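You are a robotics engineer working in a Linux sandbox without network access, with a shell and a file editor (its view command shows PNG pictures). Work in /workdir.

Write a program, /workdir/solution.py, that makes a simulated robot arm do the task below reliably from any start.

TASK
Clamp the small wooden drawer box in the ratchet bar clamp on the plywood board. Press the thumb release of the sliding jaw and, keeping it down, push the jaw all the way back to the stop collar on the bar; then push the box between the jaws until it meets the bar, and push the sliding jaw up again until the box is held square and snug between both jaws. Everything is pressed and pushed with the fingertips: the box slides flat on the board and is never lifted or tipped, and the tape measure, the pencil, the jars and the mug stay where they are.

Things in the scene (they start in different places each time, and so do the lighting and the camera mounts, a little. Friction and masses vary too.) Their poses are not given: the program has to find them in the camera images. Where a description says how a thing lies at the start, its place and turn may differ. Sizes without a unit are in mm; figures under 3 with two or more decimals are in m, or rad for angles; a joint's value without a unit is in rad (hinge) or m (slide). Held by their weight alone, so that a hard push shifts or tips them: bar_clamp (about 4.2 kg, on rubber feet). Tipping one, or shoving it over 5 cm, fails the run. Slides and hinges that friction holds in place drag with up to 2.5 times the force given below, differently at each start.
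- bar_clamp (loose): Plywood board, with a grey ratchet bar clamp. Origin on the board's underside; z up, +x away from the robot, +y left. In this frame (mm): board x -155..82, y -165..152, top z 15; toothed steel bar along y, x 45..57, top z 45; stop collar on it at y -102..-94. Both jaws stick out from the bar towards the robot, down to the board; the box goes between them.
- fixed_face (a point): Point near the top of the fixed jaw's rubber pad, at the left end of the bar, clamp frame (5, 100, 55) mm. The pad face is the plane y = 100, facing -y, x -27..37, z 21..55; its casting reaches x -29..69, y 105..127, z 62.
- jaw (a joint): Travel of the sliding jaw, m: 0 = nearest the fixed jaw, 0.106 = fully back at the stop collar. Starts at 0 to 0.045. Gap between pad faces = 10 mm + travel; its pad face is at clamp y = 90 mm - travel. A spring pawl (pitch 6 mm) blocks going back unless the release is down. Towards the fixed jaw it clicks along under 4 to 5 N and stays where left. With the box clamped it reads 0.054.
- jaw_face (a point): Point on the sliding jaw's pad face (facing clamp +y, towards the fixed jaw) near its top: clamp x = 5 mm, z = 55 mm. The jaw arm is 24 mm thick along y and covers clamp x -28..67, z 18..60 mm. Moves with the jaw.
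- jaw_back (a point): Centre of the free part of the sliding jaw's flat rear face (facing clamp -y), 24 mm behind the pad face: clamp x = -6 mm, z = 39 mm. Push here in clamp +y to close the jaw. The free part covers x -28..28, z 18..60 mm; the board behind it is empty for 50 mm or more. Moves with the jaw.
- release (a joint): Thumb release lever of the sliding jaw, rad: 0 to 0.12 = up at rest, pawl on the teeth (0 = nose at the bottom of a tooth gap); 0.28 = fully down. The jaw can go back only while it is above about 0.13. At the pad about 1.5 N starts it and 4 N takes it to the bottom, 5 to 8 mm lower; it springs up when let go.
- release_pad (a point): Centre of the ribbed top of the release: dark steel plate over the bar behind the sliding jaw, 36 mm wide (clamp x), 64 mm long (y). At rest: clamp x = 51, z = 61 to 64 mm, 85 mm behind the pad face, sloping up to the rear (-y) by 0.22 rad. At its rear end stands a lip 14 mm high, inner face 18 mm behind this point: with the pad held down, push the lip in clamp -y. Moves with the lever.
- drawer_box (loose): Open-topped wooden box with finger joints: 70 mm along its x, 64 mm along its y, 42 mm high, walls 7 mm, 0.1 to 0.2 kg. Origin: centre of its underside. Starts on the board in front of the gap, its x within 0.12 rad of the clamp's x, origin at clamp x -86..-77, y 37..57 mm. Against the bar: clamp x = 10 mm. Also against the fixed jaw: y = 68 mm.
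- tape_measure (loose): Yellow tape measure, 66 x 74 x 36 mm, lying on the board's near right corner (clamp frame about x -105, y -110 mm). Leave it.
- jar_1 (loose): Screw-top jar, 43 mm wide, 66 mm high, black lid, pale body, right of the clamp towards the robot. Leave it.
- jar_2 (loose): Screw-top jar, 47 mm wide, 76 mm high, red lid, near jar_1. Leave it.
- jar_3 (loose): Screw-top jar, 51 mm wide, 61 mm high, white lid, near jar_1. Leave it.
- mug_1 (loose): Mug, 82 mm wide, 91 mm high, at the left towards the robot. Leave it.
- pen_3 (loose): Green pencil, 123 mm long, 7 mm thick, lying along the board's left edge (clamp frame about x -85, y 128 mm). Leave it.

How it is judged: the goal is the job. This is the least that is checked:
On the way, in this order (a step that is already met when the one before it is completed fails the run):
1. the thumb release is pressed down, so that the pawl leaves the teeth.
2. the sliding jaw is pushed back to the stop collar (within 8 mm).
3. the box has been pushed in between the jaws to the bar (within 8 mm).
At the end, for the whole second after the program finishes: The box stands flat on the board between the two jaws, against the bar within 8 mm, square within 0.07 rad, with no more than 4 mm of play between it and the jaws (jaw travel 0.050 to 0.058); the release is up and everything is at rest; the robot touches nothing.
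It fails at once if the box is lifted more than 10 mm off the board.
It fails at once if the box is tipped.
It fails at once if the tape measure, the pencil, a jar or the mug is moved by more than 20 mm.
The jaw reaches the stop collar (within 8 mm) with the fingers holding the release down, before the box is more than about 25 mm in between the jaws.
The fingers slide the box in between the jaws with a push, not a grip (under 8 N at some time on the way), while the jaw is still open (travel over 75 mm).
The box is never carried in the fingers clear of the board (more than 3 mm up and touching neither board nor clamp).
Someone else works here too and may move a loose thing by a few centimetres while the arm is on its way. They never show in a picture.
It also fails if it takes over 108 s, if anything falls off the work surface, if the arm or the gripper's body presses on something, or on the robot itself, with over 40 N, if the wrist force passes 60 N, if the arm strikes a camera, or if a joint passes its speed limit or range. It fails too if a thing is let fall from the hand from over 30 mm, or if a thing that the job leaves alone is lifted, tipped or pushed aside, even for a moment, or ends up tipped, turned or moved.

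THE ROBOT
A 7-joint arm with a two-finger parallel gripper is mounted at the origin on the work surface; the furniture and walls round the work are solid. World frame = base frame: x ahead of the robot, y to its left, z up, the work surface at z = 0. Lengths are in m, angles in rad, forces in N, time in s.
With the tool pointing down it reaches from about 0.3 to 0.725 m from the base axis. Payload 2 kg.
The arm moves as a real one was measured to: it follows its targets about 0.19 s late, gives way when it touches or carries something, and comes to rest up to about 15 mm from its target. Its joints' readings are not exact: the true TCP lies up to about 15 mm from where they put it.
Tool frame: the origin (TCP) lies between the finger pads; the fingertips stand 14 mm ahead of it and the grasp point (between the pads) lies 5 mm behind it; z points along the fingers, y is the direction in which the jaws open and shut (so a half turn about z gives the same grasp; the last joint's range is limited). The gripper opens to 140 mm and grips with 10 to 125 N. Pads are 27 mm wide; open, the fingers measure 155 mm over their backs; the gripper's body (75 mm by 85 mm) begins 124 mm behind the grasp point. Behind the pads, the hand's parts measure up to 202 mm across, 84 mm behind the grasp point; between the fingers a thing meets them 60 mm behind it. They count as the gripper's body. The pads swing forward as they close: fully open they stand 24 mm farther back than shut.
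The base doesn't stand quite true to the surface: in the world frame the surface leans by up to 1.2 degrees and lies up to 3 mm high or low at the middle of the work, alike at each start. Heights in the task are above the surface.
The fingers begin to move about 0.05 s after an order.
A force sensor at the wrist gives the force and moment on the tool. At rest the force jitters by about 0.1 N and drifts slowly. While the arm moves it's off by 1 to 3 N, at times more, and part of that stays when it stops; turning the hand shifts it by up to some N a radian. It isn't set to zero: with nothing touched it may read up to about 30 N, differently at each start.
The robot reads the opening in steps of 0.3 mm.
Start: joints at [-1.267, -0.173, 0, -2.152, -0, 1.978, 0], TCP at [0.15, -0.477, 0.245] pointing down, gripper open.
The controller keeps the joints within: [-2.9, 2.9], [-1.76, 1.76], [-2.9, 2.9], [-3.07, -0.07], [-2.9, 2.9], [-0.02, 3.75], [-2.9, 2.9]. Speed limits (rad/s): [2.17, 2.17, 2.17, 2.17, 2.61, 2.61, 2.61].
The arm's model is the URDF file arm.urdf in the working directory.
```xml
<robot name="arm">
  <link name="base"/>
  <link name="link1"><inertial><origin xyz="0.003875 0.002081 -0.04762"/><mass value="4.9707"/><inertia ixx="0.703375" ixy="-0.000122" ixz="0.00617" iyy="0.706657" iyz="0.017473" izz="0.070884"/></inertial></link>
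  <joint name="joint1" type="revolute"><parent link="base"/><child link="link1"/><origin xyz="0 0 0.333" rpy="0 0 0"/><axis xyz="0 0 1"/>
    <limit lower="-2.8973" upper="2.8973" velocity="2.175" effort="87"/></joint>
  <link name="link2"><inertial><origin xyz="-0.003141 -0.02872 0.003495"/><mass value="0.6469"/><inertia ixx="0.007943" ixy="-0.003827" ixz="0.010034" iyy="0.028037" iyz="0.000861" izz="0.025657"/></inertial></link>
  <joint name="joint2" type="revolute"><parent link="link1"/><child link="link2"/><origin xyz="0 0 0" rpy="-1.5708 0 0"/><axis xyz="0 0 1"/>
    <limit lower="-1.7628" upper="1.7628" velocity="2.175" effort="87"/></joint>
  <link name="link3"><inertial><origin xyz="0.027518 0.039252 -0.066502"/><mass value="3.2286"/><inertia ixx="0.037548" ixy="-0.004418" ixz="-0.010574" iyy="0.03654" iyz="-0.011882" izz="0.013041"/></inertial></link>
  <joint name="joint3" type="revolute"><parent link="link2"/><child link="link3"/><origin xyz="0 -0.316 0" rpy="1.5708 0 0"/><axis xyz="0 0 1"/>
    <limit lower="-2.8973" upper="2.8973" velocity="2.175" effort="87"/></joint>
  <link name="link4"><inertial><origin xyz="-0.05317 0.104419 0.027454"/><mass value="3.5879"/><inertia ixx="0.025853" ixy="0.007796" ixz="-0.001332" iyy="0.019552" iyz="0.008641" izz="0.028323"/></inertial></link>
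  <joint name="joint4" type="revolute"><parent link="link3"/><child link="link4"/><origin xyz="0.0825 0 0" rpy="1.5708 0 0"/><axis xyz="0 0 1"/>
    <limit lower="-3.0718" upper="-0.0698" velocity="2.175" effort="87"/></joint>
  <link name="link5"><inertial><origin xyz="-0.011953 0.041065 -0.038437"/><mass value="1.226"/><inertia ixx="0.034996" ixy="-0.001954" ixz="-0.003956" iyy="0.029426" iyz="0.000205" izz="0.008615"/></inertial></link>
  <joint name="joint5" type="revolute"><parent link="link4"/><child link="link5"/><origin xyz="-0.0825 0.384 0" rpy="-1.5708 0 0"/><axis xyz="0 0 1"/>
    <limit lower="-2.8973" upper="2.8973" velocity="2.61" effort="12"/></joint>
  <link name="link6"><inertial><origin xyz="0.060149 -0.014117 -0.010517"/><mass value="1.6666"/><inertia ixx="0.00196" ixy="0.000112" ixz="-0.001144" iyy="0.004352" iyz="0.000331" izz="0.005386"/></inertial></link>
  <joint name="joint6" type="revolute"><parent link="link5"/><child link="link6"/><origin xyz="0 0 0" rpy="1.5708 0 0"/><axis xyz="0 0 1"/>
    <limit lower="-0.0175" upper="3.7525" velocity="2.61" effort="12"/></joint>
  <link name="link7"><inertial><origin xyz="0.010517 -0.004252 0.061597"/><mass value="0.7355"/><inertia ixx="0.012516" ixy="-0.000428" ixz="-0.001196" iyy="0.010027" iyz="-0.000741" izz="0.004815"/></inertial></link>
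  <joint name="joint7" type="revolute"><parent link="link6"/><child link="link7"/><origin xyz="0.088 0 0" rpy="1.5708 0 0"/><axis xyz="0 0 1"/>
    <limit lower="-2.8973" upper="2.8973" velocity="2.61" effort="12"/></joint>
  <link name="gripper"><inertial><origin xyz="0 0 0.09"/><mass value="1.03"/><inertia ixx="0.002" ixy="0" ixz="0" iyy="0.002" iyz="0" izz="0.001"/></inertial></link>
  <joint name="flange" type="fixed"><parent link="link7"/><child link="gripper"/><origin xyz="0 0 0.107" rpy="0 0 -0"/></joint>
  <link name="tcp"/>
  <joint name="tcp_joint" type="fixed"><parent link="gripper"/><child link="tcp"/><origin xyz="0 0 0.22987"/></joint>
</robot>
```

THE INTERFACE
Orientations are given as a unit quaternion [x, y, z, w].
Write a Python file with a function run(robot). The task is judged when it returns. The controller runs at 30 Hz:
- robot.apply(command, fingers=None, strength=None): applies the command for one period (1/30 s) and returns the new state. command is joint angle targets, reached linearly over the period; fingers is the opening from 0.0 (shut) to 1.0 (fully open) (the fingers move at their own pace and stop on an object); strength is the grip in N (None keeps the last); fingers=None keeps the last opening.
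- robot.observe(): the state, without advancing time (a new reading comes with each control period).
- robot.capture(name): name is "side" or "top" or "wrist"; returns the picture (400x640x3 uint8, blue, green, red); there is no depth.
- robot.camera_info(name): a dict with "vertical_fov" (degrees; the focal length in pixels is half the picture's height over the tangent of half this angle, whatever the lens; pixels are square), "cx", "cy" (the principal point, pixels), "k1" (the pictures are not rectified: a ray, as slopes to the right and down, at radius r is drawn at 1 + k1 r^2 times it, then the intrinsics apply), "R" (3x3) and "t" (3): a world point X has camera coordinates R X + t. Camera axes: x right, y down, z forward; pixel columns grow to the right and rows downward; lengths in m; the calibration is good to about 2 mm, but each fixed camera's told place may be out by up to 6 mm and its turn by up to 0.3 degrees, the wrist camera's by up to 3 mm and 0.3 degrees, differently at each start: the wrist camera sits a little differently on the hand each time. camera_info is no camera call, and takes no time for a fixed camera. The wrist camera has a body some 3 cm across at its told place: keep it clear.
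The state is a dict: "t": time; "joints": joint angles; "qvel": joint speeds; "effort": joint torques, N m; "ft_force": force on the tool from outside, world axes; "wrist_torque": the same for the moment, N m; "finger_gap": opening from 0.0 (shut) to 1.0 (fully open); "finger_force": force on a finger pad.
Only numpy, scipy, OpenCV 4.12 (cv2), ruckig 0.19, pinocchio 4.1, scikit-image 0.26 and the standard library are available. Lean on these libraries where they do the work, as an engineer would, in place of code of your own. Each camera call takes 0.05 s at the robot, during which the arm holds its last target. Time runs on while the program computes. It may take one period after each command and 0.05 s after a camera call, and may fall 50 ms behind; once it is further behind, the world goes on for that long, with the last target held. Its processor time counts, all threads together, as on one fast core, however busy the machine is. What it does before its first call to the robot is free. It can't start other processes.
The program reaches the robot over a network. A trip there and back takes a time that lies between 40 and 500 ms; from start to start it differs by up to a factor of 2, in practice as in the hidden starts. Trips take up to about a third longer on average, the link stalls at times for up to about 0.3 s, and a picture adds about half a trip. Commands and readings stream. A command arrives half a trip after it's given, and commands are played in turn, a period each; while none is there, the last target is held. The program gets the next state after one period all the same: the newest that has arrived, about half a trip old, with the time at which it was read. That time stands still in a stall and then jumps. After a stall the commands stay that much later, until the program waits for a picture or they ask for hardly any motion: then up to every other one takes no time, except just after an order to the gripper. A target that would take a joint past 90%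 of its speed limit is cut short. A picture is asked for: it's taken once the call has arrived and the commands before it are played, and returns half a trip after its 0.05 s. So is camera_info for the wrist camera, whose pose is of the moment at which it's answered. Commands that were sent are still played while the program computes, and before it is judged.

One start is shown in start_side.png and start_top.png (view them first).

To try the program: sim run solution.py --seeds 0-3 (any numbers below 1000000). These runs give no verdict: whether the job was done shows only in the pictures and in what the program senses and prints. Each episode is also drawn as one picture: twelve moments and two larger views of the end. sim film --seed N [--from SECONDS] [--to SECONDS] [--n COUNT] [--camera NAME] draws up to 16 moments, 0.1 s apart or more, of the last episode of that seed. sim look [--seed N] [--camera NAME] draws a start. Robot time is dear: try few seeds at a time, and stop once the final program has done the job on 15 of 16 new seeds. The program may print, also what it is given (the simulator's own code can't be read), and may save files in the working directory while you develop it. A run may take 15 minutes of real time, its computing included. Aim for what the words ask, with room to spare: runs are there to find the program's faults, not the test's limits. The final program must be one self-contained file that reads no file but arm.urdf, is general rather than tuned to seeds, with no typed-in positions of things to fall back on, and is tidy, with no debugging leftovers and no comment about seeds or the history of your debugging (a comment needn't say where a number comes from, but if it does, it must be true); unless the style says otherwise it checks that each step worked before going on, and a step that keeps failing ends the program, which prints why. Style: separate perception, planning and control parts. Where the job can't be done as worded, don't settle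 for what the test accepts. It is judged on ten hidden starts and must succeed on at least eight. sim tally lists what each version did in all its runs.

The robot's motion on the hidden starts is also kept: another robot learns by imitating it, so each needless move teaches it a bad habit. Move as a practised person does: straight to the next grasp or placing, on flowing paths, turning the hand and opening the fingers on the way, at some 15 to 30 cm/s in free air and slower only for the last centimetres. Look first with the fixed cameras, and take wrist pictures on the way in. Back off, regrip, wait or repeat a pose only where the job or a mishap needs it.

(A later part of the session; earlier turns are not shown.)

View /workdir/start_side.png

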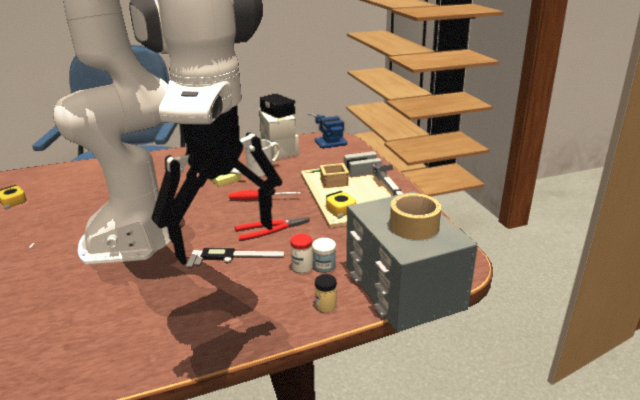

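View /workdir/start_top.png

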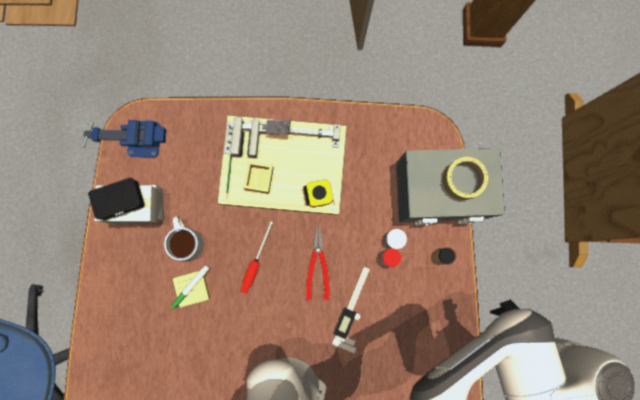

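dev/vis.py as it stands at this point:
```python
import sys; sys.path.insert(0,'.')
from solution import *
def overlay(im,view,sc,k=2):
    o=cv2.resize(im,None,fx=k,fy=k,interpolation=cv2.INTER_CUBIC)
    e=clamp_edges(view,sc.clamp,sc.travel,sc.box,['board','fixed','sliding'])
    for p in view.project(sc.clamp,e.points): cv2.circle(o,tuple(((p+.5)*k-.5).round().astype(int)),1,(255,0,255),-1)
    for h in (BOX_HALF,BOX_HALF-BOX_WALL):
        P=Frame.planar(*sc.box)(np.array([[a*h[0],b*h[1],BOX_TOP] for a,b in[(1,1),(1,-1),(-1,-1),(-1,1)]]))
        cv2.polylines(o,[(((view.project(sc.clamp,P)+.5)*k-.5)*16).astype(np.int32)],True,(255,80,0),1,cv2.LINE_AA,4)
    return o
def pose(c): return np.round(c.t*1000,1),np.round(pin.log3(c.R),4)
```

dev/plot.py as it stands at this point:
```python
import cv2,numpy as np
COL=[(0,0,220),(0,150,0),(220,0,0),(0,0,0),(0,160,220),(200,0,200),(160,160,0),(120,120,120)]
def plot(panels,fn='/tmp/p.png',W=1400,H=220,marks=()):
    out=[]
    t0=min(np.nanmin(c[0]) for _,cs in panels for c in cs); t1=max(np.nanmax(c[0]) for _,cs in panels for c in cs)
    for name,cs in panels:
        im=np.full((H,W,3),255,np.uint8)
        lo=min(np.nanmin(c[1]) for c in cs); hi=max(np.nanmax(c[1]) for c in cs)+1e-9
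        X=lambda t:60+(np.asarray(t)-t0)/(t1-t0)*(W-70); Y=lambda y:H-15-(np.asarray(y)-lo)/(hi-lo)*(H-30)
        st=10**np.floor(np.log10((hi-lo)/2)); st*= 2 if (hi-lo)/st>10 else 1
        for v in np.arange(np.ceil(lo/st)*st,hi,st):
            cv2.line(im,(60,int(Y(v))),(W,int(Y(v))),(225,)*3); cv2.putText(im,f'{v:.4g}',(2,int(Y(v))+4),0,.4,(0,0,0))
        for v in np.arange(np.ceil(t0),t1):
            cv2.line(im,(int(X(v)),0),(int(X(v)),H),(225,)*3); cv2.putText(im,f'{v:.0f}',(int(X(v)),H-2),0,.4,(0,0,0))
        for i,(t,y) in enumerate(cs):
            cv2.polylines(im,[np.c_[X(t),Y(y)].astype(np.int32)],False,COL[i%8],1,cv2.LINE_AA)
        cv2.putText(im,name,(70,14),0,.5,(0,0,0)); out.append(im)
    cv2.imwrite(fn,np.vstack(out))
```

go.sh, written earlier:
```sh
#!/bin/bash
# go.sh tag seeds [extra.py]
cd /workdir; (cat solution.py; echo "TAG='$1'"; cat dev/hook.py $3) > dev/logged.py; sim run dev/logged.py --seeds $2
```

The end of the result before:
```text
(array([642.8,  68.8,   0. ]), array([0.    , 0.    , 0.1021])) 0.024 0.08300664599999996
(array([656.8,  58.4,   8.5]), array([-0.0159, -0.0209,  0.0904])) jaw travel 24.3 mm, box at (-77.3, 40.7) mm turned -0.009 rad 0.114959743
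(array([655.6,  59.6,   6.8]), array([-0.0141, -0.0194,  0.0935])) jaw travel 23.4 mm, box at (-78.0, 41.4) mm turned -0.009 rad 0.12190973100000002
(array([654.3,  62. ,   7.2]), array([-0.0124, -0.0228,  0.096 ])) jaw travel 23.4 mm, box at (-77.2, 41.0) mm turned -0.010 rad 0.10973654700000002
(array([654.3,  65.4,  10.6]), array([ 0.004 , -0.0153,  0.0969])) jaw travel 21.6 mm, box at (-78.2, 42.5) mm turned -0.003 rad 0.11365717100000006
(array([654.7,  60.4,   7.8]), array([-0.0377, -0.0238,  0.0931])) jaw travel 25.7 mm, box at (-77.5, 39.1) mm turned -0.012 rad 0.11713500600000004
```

```bash
cd /workdir; dev/go.sh a 0; cat > dev/show.py <<'EOF'
from vis import *; from plot import plot
import pickle,sys
L=pickle.load(open(sys.argv[1],'rb')); S=L['steps']
t=np.array([s['s']['t'] for s in S]); T=np.array([s['target'] for s in S]); P=np.array([s['tip'] for s in S]); F=np.array([s['F'] for s in S])
sc=[v['scene'] for v in L['views'] if 'scene' in v]; C=Frame(*sc[0][:2]).inverse()
Pc=C(P)*1000; Tc=C(T[:,:3])*1000; Fc=F@C.R.T; Ft=T[:,7:]@C.R.T
n0=L['views'][1]['n']-30; sl=slice(n0,None); t_=t[sl]
plot([('xyz'[k],[(t_,Pc[sl,k]),(t_+.43,Tc[sl,k])]) for k in range(3)]+[('F'+'xyz'[k],[(t_,Fc[sl,k]),(t_+.43,Ft[sl,k])]) for k in range(3)],W=1800,H=250)
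O=[]
for v in L['views'][1:]:
    view=View(v['im'],v['info'],Frame(v['R'],v['t']),True)
    if 'scene' in v:
        s=Scene(Frame(*v['scene'][:2]),*v['scene'][2:]); print(pose(s.clamp),s); O.append(overlay(v['im'],view,s)[::1])
    else: O.append(cv2.resize(v['im'],None,fx=2,fy=2))
O+=[O[0]*0]*(len(O)%2)
cv2.imwrite('/tmp/a.png',cv2.resize(np.vstack([np.hstack(O[i:i+2]) for i in range(0,len(O),2)]),None,fx=.75,fy=.75,interpolation=cv2.INTER_AREA))
EOF
python3 dev/show.py dev/data/run_a_*
```

View /tmp/p.png

View /tmp/a.png

```text
seed 0: ran (28.55 s, 0.49 s of it while the program computed)
  peaks (forces smoothed over 0.04 s; joint_speed as a share of its limit): {'wrist_N': 17.09, 'joint_speed': 0.64}
  printed:
      4.8 s: jaw travel 25.1 mm, box at (-77.8, 40.1) mm turned -0.017 rad -> open the jaw
    the stop was not felt where it was expected
     15.3 s: jaw travel 107.0 mm, box at (-77.7, 40.9) mm turned -0.013 rad -> push the box in
     20.8 s: jaw travel 109.0 mm, box at (9.7, 41.9) mm turned -0.003 rad -> close the jaw
     26.9 s: jaw travel 55.2 mm, box at (10.4, 66.4) mm turned -0.002 rad -> done
    dev/data/run_a_654fc6.pkl
seed 0 drawn, picture: /workdir/pics/film_2_0.png
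1 run
(array([655.7,  60.8,   5.8]), array([-0.0244, -0.025 ,  0.0931])) jaw travel 25.1 mm, box at (-77.8, 40.1) mm turned -0.017 rad
(array([654.9,  62.7,   5. ]), array([-0.0134, -0.0207,  0.0948])) jaw travel 107.0 mm, box at (-77.7, 40.9) mm turned -0.013 rad
(array([655. ,  60.9,   4.3]), array([-0.0247, -0.0183,  0.0958])) jaw travel 109.0 mm, box at (9.7, 41.9) mm turned -0.003 rad
(array([655.1,  59.9,   4.2]), array([-0.0178, -0.0238,  0.0927])) jaw travel 55.2 mm, box at (10.4, 66.4) mm turned -0.002 rad
```

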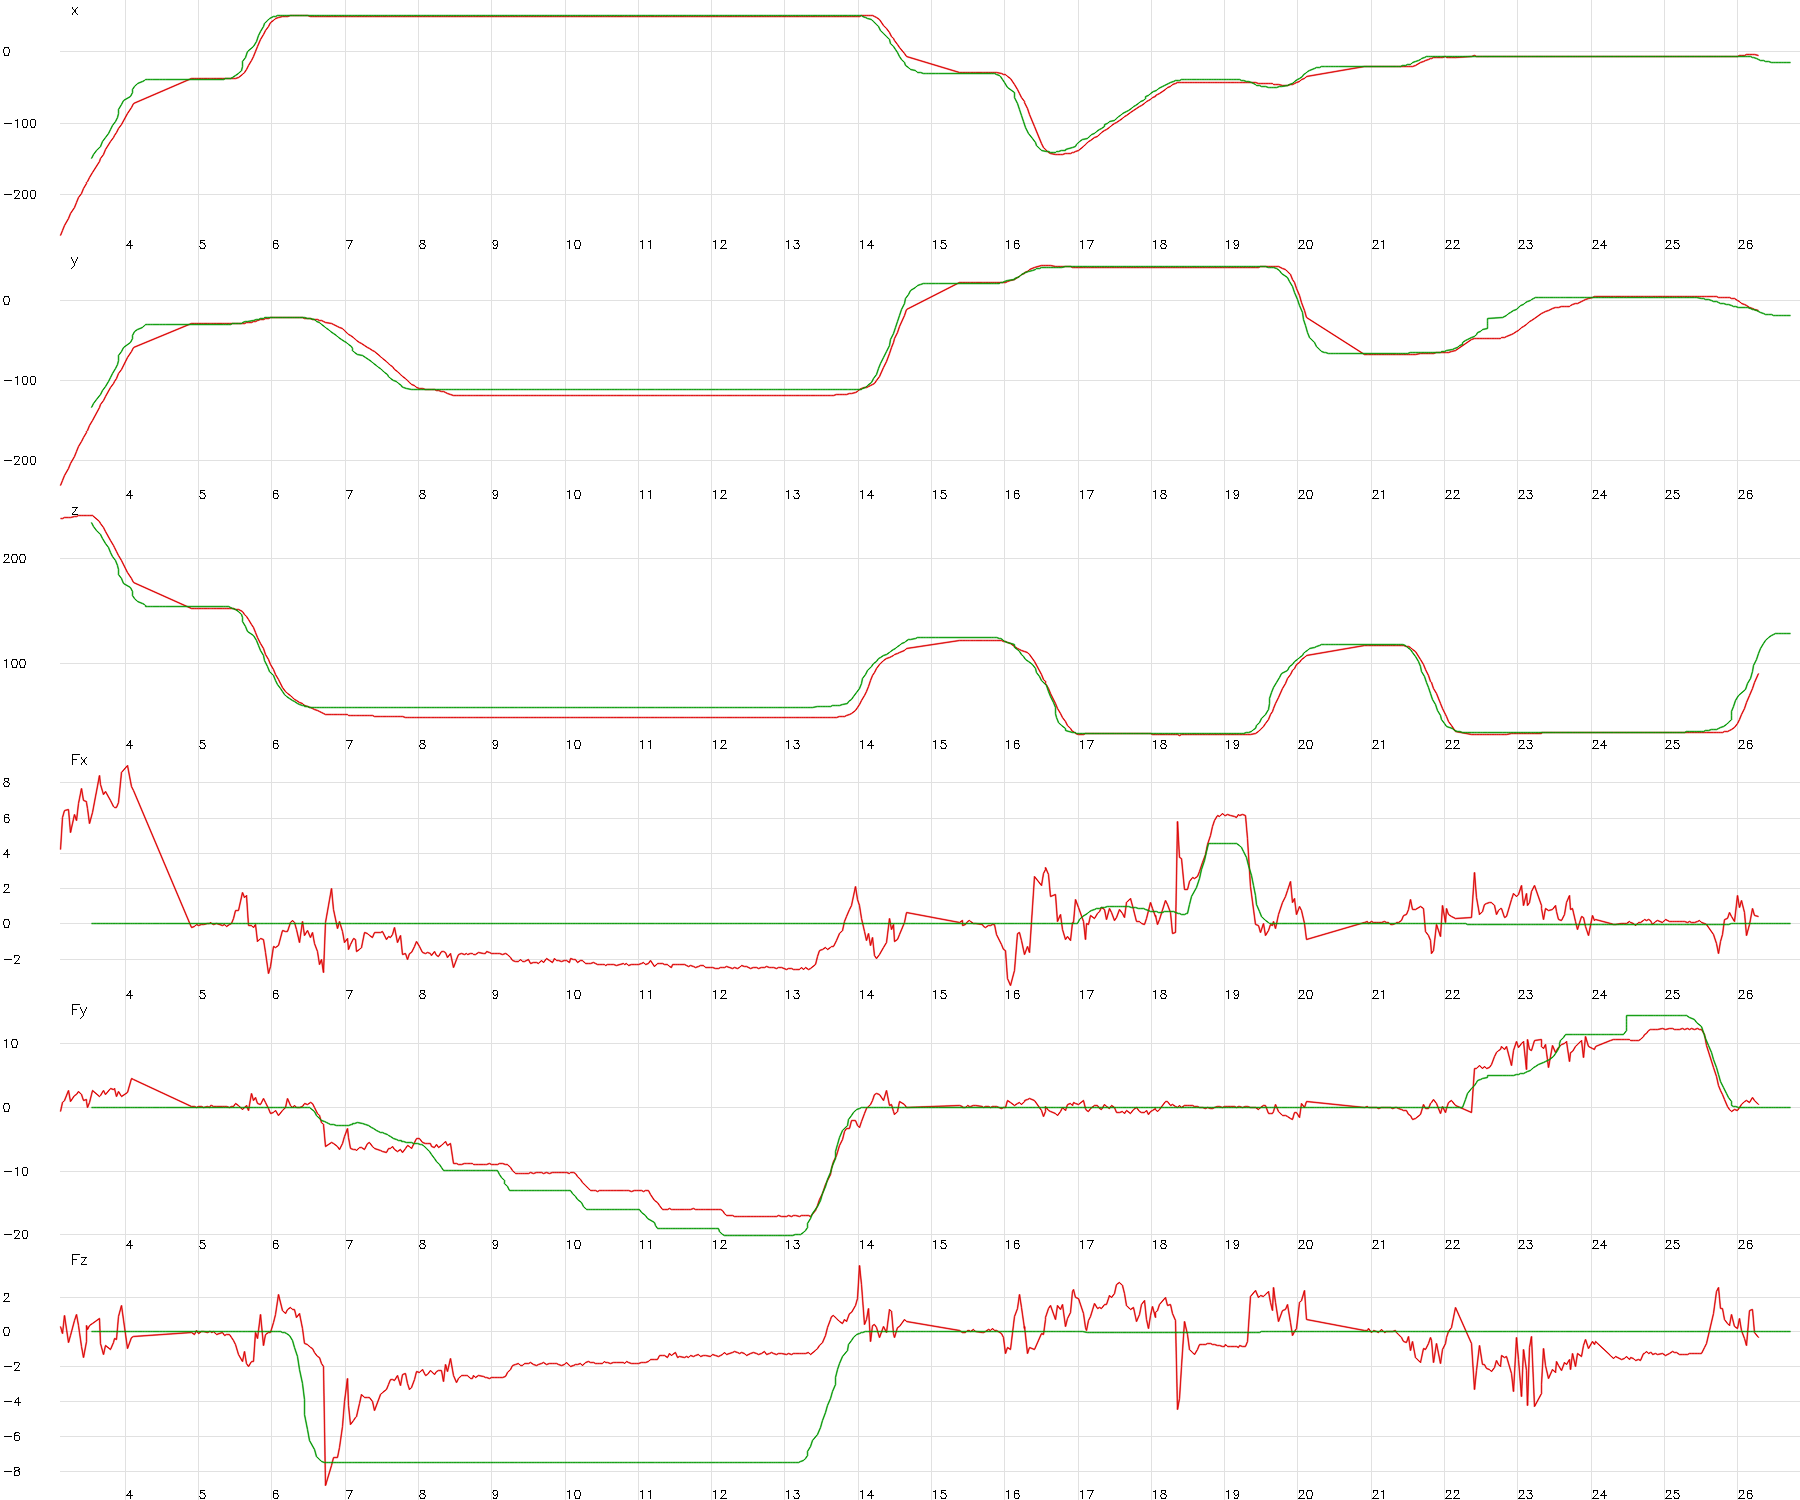

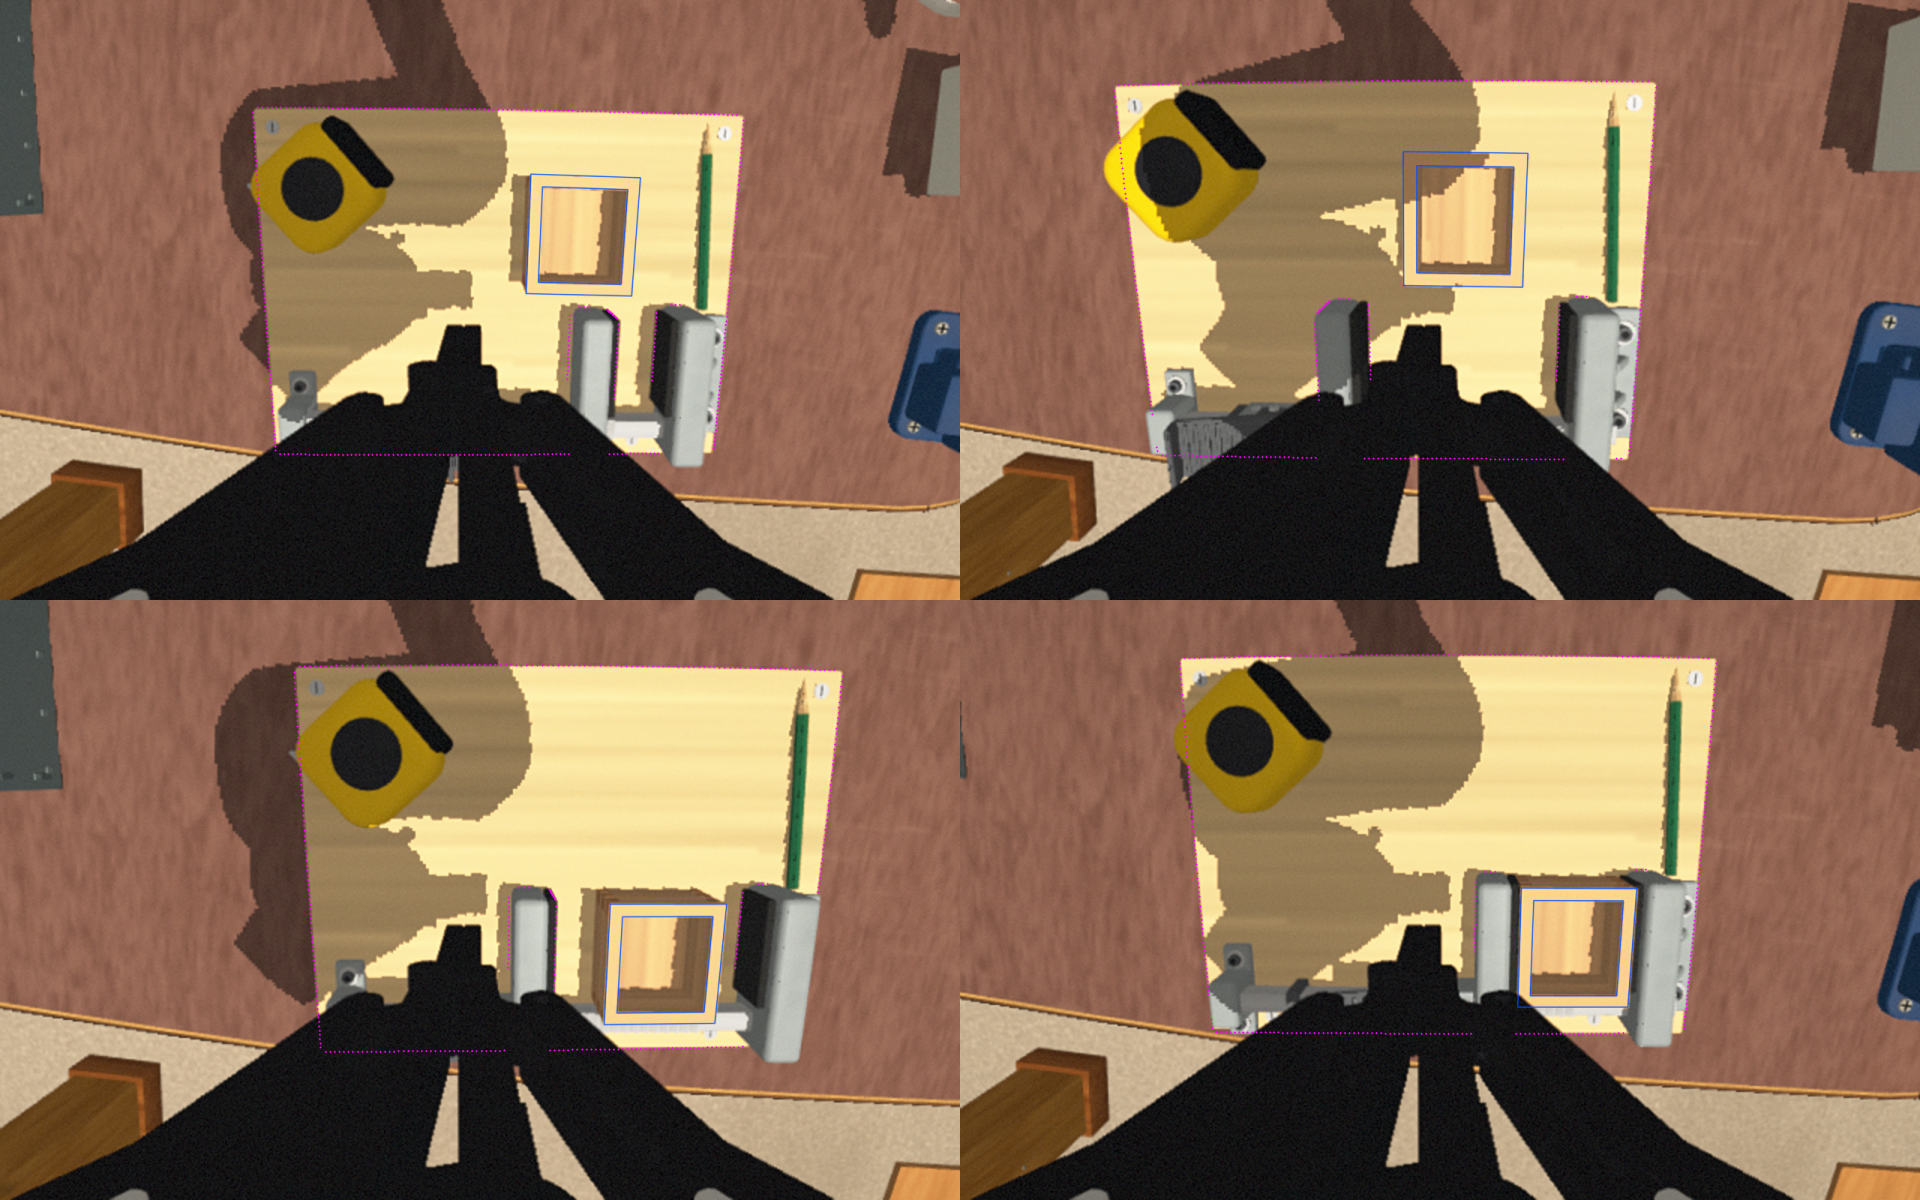

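```bash
cd /workdir; sim film --seed 0 --from 6.2 --to 9 --n 6 --camera side; sim film --seed 0 --from 6.2 --to 9 --n 6 --camera wrist
cat > dev/res.py <<'EOF'
from vis import *
import pickle,sys
L=pickle.load(open(sys.argv[1],'rb')); O=[]
for v in L['views'][1:]:
    view=View(v['im'],v['info'],Frame(v['R'],v['t']),True)
    s=inspect(view,Scene(Frame(*v['scene'][:2]),*v['scene'][2:]))
    o=overlay(v['im'],view,s,5); O.append(o[900:1650,1450:2850])
cv2.imwrite('/tmp/a.png',np.vstack(O[:3]))
EOF
python3 dev/res.py dev/data/run_a_*
```

View /tmp/a.png

View /workdir/pics/film_2_0.png

```text
picture: /workdir/pics/part_0_0.png
picture: /workdir/pics/part_1_0.png
```

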